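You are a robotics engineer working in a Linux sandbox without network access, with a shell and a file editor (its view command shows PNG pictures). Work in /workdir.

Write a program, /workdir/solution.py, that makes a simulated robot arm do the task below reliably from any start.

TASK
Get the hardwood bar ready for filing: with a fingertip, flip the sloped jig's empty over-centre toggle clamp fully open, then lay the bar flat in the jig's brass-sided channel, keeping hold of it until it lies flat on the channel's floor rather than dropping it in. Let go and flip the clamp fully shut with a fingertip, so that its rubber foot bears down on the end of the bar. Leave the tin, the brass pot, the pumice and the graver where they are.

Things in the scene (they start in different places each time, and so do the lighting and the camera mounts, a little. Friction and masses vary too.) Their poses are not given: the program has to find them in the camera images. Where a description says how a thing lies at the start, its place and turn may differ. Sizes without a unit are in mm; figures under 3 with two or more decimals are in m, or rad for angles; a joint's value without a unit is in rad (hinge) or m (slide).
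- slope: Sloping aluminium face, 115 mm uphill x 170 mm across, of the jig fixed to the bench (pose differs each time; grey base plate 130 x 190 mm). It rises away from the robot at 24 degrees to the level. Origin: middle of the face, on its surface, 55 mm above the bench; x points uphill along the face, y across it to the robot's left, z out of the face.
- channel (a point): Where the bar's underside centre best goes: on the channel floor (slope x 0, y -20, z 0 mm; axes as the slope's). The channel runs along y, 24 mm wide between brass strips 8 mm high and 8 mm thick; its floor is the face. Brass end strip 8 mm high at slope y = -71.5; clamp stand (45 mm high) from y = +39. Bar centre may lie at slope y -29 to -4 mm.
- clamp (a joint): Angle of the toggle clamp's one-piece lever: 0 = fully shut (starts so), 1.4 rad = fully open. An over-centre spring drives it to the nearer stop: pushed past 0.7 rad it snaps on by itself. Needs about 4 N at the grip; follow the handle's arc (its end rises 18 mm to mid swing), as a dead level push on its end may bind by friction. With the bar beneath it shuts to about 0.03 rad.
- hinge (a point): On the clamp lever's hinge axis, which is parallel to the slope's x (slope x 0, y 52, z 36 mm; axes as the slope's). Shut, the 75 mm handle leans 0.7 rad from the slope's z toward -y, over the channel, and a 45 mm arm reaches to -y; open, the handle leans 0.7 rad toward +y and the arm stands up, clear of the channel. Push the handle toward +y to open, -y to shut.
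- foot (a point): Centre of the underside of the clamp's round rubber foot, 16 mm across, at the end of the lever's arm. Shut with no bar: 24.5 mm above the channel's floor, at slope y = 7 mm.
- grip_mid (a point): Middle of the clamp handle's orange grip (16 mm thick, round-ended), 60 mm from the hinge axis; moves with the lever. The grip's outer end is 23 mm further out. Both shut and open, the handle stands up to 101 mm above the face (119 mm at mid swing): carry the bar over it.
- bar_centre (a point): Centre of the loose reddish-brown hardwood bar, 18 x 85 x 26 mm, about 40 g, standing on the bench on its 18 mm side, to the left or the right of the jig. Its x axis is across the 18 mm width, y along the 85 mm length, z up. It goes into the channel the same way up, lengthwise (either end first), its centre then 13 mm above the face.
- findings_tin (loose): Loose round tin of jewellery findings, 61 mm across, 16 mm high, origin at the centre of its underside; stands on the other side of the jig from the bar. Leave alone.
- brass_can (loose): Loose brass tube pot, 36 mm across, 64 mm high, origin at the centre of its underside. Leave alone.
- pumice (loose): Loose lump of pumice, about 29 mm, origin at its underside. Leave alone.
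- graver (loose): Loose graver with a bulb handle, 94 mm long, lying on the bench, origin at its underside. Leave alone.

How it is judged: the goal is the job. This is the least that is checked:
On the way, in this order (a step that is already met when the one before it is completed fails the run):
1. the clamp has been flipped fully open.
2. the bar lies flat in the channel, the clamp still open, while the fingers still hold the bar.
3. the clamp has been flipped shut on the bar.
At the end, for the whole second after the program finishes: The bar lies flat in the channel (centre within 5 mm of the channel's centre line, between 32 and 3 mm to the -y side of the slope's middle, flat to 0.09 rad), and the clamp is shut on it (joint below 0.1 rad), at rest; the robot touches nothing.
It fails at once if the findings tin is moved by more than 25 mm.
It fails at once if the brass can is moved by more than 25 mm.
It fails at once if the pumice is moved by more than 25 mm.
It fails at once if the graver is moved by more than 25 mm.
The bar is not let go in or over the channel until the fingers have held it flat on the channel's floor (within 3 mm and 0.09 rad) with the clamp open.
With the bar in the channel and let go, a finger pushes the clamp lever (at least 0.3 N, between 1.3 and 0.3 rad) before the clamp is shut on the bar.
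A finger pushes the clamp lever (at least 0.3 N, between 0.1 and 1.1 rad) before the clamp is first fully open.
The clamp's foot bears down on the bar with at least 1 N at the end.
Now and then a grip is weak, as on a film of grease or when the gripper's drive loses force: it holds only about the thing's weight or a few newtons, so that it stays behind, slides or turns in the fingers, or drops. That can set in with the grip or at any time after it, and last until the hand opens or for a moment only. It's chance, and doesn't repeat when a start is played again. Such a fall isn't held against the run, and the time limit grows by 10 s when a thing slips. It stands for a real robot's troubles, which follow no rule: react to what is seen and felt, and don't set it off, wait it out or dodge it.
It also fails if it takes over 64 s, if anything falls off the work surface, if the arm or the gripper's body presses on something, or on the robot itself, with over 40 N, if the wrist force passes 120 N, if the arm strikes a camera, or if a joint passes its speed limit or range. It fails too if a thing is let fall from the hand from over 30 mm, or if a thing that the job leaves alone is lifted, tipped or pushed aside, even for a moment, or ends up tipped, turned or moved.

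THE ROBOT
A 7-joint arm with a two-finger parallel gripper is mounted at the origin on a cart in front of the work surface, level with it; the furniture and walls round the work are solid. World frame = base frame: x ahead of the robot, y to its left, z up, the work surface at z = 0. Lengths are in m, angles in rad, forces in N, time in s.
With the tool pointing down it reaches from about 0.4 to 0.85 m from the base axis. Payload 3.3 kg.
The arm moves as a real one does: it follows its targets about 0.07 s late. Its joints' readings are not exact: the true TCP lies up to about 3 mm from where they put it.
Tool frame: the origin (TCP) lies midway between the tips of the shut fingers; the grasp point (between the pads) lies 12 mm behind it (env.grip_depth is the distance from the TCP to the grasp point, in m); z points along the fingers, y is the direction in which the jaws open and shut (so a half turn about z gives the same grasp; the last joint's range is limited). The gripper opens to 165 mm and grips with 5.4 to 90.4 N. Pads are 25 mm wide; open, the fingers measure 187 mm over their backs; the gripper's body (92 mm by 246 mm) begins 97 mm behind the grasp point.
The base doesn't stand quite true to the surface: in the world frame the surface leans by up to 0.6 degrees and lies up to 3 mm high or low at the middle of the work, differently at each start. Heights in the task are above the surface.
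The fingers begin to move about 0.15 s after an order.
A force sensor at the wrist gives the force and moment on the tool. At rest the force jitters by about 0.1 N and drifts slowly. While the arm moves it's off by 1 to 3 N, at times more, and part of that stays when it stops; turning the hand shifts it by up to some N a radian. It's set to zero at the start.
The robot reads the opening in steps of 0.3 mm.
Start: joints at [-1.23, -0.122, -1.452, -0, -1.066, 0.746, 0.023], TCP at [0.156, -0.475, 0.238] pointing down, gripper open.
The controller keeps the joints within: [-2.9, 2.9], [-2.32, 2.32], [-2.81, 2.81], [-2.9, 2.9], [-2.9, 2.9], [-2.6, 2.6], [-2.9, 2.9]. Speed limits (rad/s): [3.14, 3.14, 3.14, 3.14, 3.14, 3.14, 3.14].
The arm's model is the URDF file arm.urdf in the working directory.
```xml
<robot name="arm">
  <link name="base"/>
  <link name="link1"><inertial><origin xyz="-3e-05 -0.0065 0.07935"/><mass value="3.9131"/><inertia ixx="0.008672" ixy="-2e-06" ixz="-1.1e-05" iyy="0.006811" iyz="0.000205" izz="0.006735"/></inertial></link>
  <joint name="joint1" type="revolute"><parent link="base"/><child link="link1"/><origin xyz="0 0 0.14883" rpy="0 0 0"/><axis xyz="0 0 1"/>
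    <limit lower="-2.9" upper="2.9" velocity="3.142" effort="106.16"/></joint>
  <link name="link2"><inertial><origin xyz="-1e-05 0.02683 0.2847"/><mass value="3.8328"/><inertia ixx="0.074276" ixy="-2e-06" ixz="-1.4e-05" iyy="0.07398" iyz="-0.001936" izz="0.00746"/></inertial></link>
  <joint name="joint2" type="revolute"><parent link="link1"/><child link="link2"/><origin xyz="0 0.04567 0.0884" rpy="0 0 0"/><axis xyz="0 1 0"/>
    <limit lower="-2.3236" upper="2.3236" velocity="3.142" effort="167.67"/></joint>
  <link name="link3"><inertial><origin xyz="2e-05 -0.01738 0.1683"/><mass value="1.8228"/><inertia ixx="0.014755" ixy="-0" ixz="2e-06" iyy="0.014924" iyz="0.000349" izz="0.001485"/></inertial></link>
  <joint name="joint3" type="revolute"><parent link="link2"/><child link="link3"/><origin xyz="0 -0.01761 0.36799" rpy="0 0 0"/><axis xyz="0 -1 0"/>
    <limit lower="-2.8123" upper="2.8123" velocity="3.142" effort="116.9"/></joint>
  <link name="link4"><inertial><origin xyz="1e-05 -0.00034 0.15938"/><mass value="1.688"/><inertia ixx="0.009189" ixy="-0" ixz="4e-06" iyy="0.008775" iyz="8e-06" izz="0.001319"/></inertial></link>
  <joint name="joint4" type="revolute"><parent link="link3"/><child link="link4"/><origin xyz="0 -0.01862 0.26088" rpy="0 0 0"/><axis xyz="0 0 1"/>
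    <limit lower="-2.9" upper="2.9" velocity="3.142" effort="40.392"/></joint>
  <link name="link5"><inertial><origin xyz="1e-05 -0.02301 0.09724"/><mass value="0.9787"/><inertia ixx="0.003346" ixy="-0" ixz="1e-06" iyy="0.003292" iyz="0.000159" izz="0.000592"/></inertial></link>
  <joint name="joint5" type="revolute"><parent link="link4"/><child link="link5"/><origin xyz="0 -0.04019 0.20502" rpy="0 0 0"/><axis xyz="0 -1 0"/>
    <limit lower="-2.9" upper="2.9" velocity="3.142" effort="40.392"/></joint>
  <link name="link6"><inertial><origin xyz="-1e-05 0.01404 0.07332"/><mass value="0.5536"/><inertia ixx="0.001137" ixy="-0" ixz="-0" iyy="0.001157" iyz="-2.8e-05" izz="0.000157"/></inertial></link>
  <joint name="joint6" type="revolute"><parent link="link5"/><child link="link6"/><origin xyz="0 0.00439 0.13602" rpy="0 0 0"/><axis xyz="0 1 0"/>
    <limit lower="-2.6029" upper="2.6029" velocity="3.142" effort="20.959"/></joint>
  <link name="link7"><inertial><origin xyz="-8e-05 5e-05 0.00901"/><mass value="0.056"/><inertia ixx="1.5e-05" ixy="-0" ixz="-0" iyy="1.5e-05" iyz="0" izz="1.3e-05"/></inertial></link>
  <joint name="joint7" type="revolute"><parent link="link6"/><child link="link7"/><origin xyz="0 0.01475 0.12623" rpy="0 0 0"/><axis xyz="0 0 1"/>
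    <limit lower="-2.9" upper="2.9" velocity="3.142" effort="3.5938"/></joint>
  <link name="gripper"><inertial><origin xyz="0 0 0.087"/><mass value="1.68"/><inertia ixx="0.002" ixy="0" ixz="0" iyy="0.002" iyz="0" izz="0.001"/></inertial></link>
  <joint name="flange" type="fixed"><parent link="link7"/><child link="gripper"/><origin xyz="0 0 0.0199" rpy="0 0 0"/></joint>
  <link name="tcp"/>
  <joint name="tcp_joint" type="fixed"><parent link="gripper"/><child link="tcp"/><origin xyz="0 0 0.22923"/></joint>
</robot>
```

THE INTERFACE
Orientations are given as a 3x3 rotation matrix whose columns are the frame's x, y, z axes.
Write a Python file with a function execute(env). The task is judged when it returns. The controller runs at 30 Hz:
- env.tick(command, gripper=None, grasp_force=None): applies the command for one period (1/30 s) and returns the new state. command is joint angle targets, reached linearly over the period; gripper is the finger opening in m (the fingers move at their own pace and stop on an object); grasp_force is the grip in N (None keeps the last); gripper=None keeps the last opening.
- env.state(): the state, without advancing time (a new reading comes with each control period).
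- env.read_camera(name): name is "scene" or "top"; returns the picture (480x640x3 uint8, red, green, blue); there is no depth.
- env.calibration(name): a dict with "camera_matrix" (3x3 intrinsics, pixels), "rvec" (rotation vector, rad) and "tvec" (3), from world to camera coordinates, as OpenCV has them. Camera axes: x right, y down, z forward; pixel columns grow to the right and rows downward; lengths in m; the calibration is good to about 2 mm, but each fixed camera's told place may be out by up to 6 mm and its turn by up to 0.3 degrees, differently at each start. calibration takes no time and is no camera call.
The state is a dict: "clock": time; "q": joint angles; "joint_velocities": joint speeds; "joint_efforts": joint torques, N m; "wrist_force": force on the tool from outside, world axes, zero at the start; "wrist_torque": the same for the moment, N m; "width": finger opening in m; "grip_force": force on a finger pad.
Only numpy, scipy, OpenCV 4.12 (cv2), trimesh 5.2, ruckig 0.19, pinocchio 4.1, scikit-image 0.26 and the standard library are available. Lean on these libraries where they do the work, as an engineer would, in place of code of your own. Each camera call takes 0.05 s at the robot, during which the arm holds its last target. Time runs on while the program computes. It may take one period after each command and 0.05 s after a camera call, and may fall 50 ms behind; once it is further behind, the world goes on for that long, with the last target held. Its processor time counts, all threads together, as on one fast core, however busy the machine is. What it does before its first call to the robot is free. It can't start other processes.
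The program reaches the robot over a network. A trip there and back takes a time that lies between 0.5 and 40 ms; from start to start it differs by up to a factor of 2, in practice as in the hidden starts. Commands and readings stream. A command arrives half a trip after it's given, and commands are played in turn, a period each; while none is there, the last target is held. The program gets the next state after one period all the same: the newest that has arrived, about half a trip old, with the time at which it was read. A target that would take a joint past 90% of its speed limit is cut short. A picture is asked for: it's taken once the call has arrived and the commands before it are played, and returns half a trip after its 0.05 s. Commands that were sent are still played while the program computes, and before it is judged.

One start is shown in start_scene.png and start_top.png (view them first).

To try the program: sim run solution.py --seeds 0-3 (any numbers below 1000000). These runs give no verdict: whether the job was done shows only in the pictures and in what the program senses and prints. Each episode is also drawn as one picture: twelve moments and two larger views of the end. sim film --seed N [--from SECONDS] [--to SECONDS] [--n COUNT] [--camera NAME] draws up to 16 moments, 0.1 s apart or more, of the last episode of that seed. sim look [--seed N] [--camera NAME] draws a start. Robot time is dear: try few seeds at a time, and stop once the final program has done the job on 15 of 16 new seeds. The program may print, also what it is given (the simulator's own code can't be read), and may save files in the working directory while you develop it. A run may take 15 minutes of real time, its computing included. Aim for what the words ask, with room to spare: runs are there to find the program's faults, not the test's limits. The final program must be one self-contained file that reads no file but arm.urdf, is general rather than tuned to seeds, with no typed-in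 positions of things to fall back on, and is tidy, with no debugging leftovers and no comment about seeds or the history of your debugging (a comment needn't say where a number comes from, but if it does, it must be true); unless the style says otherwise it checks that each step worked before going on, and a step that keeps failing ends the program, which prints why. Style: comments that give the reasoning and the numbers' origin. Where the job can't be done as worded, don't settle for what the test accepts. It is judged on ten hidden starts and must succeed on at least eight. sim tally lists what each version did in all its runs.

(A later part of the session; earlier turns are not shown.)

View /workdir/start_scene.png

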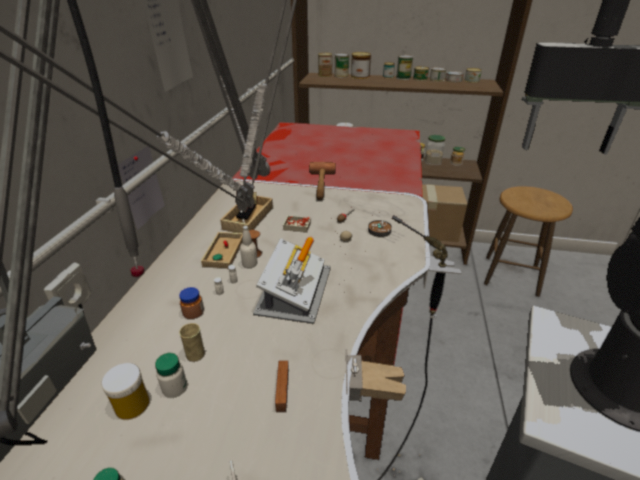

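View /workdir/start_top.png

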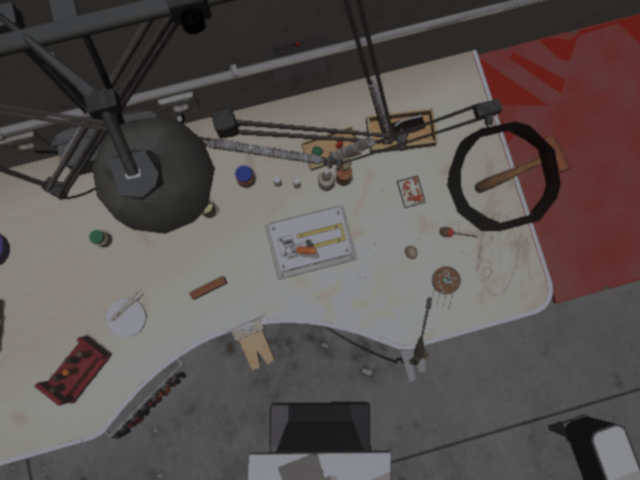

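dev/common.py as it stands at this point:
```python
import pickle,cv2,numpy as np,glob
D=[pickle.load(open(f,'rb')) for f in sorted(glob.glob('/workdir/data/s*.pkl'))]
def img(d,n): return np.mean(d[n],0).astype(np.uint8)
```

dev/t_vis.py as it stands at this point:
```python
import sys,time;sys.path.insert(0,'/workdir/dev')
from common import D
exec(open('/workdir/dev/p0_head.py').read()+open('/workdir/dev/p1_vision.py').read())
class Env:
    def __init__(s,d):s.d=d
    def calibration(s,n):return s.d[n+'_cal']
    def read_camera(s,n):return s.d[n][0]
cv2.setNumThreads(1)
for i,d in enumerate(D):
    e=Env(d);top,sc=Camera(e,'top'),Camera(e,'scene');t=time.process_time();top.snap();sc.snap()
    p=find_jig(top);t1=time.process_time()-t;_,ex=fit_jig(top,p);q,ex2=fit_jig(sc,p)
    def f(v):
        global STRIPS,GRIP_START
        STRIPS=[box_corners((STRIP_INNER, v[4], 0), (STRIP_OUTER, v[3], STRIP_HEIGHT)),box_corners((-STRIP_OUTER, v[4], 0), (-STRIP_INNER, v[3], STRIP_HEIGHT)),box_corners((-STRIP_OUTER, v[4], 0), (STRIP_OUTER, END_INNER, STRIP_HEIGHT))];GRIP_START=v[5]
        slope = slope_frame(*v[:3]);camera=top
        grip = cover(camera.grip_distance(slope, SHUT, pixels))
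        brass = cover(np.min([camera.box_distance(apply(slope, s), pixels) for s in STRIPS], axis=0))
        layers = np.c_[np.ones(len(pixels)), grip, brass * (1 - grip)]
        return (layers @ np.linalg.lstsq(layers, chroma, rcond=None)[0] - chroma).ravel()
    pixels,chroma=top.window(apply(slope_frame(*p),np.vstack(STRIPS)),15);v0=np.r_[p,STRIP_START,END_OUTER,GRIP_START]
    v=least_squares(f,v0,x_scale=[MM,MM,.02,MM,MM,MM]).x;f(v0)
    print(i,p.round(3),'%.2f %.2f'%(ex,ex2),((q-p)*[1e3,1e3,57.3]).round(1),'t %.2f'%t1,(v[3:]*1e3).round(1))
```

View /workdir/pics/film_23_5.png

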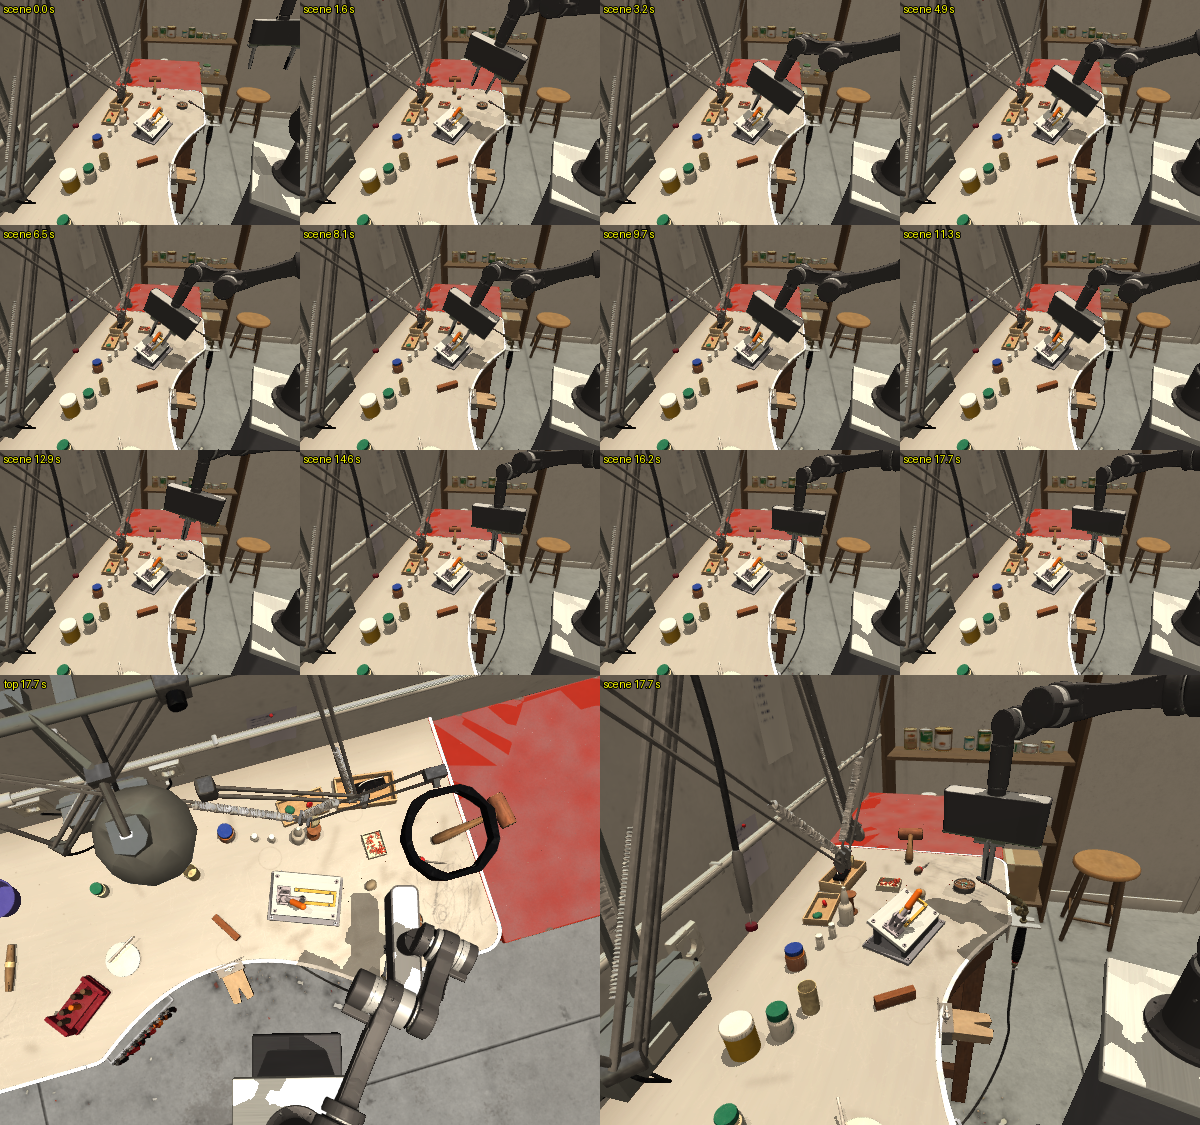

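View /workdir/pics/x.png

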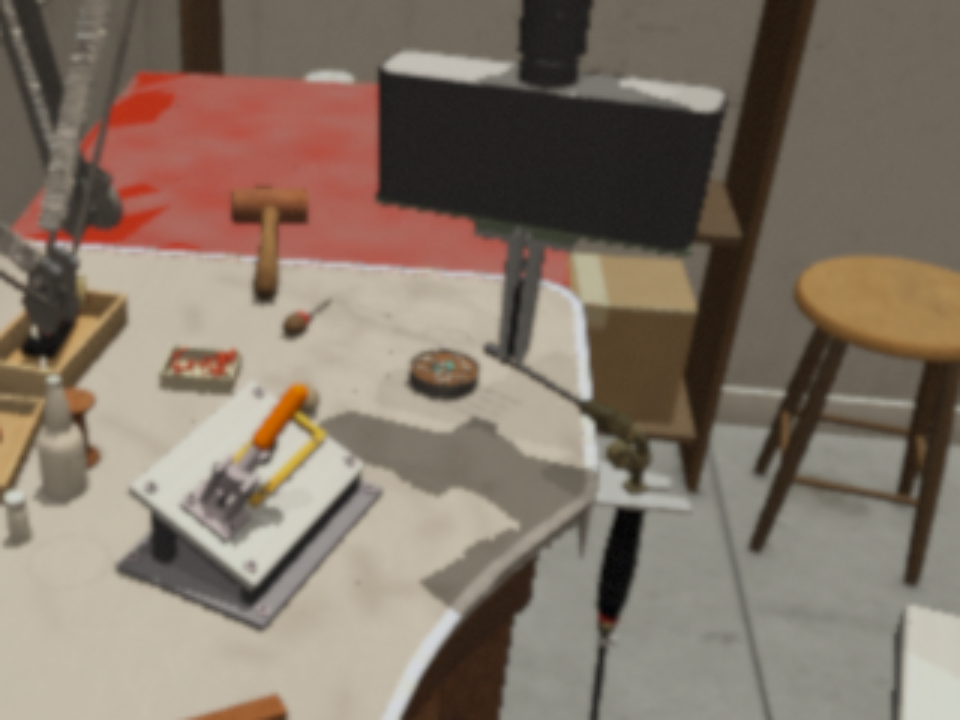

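```bash
cd /workdir; cat > dev/t_bar2.py <<'E'
import sys,time;sys.path.insert(0,'/workdir/dev')
from common import D
exec(''.join(open('/workdir/dev/'+f).read() for f in('p0_head.py','p1_vision.py','p2_bar.py')))
class Env:
    def __init__(s,d):s.d=d
    def calibration(s,n):return s.d[n+'_cal']
    def read_camera(s,n):return s.d[n][0]
T=[]
for i,d in enumerate(D):
    e=Env(d);top,sc=Camera(e,'top'),Camera(e,'scene');top.snap();sc.snap()
    p=find_jig(top);q,_=fit_jig(sc,p);S=slope_frame(*p);sc.shift=sc.project(slope_frame(*q).translation)-sc.project(S.translation)
    cell=3*MM;c=top.chroma
    w=np.clip(np.minimum(c[...,0],2.5*c[...,1]),0,.5)
    plan=top.plan_view(w,.02,cell)
    for g in best_matches(plan,cell,[BAR_CORNERS],np.radians(np.arange(0,180,12)),.07,3):
        B=frame(rot(Z,g[2]),[g[0],g[1],.013]);o=[]
        for cam in(top,sc):
            px,ch=cam.window(apply(B,BAR_CORNERS),3)
            if len(px):o.append(np.median(ch[cam.box_distance(apply(B,BAR_CORNERS),px)<-2],0).round(2))
        print(i,g.round(3),o)
    T.append(np.vstack([top.plan_view(d['top'][0],.02,cell),np.dstack([(plan*500).astype(np.uint8)]*3)])[::-1,::-1,::-1])
cv2.imwrite('pics/z.png',np.vstack([np.hstack(T[i:i+5]) for i in range(0,20,5)]))
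E
python dev/t_bar2.py 2>/dev/null
```

View /workdir/pics/z.png

```text
0 [ 0.543 -0.4    1.466] [array([0.44, 0.22], dtype=float32), array([0.35, 0.2 ], dtype=float32)]
0 [ 0.606 -0.076  2.932] [array([0.21, 0.33], dtype=float32), array([-0.01, -0.03], dtype=float32)]
0 [ 0.777 -0.421  0.419] [array([0.25, 0.2 ], dtype=float32), array([0.25, 0.21], dtype=float32)]
1 [ 0.591 -0.283  0.628] [array([0.45, 0.21], dtype=float32), array([0.48, 0.33], dtype=float32)]
1 [ 0.768 -0.409  0.419] [array([0.25, 0.2 ], dtype=float32), array([0.27, 0.29], dtype=float32)]
1 [ 0.573 -0.058  0.209] [array([0.19, 0.17], dtype=float32), array([-0.05, -0.02], dtype=float32)]
2 [ 0.486 -0.232  0.628] [array([0.45, 0.22], dtype=float32), array([0.49, 0.33], dtype=float32)]
2 [ 0.777 -0.418  0.419] [array([0.25, 0.21], dtype=float32), array([0.28, 0.27], dtype=float32)]
2 [5.790e-01 2.000e-03 2.932e+00] [array([0.14, 0.13], dtype=float32), array([-0.03, -0.05], dtype=float32)]
3 [ 0.615 -0.256  1.047] [array([0.45, 0.23], dtype=float32), array([0.48, 0.32], dtype=float32)]
3 [ 0.774 -0.424  0.419] [array([0.25, 0.21], dtype=float32), array([0.27, 0.28], dtype=float32)]
3 [ 0.591 -0.094  0.   ] [array([0.52, 0.22], dtype=float32), array([-0.03, -0.04], dtype=float32)]
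4 [ 0.51  -0.325  0.419] [array([0.46, 0.23], dtype=float32), array([0.39, 0.24], dtype=float32)]
4 [ 0.792 -0.478  0.419] [array([0.27, 0.22], dtype=float32), array([0.27, 0.26], dtype=float32)]
4 [ 0.762 -0.412  0.419] [array([0.26, 0.21], dtype=float32), array([0.25, 0.22], dtype=float32)]
5 [0.534 0.173 2.304] [array([0.46, 0.22], dtype=float32), array([0.49, 0.33], dtype=float32)]
5 [ 0.768 -0.415  0.419] [array([0.26, 0.21], dtype=float32), array([0.28, 0.3 ], dtype=float32)]
5 [ 0.846 -0.55   1.466] [array([0.41, 0.14], dtype=float32), array([0.44, 0.24], dtype=float32)]
6 [0.516 0.287 2.304] [array([0.37, 0.17], dtype=float32), array([0.38, 0.23], dtype=float32)]
6 [ 0.792 -0.46   0.419] [array([0.24, 0.19], dtype=float32), array([0.26, 0.25], dtype=float32)]
6 [ 0.579 -0.013  0.   ] [array([0.19, 0.21], dtype=float32), array([-0.02, -0.04], dtype=float32)]
7 [ 0.582 -0.397  0.419] [array([0.47, 0.24], dtype=float32), array([0.41, 0.26], dtype=float32)]
7 [ 0.807 -0.49   0.419] [array([0.28, 0.23], dtype=float32), array([0.25, 0.27], dtype=float32)]
7 [ 0.777 -0.418  0.419] [array([0.27, 0.22], dtype=float32), array([0.25, 0.22], dtype=float32)]
8 [0.483 0.203 1.885] [array([0.46, 0.22], dtype=float32), array([0.35, 0.21], dtype=float32)]
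8 [ 0.771 -0.421  0.419] [array([0.26, 0.21], dtype=float32), array([0.25, 0.22], dtype=float32)]
8 [ 0.801 -0.49   0.419] [array([0.27, 0.21], dtype=float32), array([0.27, 0.26], dtype=float32)]
9 [0.615 0.254 0.838] [array([0.46, 0.23], dtype=float32), array([0.47, 0.34], dtype=float32)]
9 [ 0.801 -0.469  0.419] [array([0.26, 0.22], dtype=float32), array([0.29, 0.18], dtype=float32)]
9 [0.525 0.086 0.209] [array([0.21, 0.25], dtype=float32), array([-0.  , -0.03], dtype=float32)]
10 [ 0.501 -0.22   1.047] [array([0.36, 0.16], dtype=float32), array([0.28, 0.15], dtype=float32)]
10 [ 0.774 -0.418  0.419] [array([0.25, 0.2 ], dtype=float32), array([0.24, 0.19], dtype=float32)]
10 [ 0.846 -0.55   1.466] [array([0.39, 0.14], dtype=float32), array([0.38, 0.17], dtype=float32)]
11 [0.474 0.269 0.   ] [array([0.44, 0.23], dtype=float32), array([0.5 , 0.33], dtype=float32)]
11 [ 0.6   -0.073  2.932] [array([0.22, 0.36], dtype=float32), array([-0.03, -0.03], dtype=float32)]
11 [ 0.765 -0.418  0.419] [array([0.24, 0.21], dtype=float32), array([0.28, 0.29], dtype=float32)]
12 [ 0.624 -0.247  0.838] [array([0.46, 0.23], dtype=float32), array([0.21, 0.09], dtype=float32)]
12 [ 0.774 -0.418  0.419] [array([0.26, 0.22], dtype=float32), array([0.25, 0.21], dtype=float32)]
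12 [0.549 0.017 2.932] [array([0.06, 0.02], dtype=float32), array([-0.03, -0.05], dtype=float32)]
13 [ 0.603 -0.253  2.932] [array([0.35, 0.16], dtype=float32), array([0.49, 0.32], dtype=float32)]
13 [ 0.624 -0.067  2.932] [array([0.19, 0.2 ], dtype=float32), array([-0.04, -0.04], dtype=float32)]
13 [ 0.798 -0.466  0.419] [array([0.25, 0.19], dtype=float32), array([0.26, 0.28], dtype=float32)]
14 [0.591 0.41  2.513] [array([0.45, 0.22], dtype=float32), array([0.32, 0.18], dtype=float32)]
14 [ 0.774 -0.412  0.419] [array([0.25, 0.21], dtype=float32), array([0.23, 0.19], dtype=float32)]
14 [0.522 0.062 0.209] [array([0.12, 0.09], dtype=float32), array([-0.04, -0.06], dtype=float32)]
15 [0.468 0.323 0.419] [array([0.33, 0.14], dtype=float32), array([0.5 , 0.35], dtype=float32)]
15 [ 0.846 -0.55   1.676] [array([0.41, 0.15], dtype=float32), array([0.46, 0.24], dtype=float32)]
15 [ 0.795 -0.466  0.419] [array([0.25, 0.2 ], dtype=float32), array([0.27, 0.3 ], dtype=float32)]
16 [ 0.627 -0.229  0.419] [array([0.46, 0.23], dtype=float32), array([0.5 , 0.35], dtype=float32)]
16 [ 0.795 -0.478  0.419] [array([0.26, 0.22], dtype=float32), array([0.28, 0.31], dtype=float32)]
16 [ 0.618 -0.046  2.932] [array([0.3, 0.3], dtype=float32), array([-0.01, -0.04], dtype=float32)]
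17 [0.429 0.335 1.257] [array([0.34, 0.14], dtype=float32), array([0.49, 0.34], dtype=float32)]
17 [ 0.597 -0.004  0.   ] [array([0.22, 0.22], dtype=float32), array([-0.05, -0.05], dtype=float32)]
17 [ 0.795 -0.481  0.419] [array([0.26, 0.18], dtype=float32), array([0.27, 0.3 ], dtype=float32)]
18 [0.57  0.281 2.513] [array([0.45, 0.22], dtype=float32), array([0.31, 0.18], dtype=float32)]
18 [ 0.774 -0.412  0.419] [array([0.25, 0.21], dtype=float32), array([0.25, 0.23], dtype=float32)]
18 [0.615 0.128 2.932] [array([0.2, 0.2], dtype=float32), array([-0.03, -0.05], dtype=float32)]
19 [0.591 0.404 2.723] [array([0.36, 0.16], dtype=float32), array([0.51, 0.34], dtype=float32)]
19 [ 0.777 -0.409  0.419] [array([0.26, 0.21], dtype=float32), array([0.27, 0.29], dtype=float32)]
19 [0.6   0.068 2.932] [array([0.18, 0.16], dtype=float32), array([-0.03, -0.06], dtype=float32)]
```

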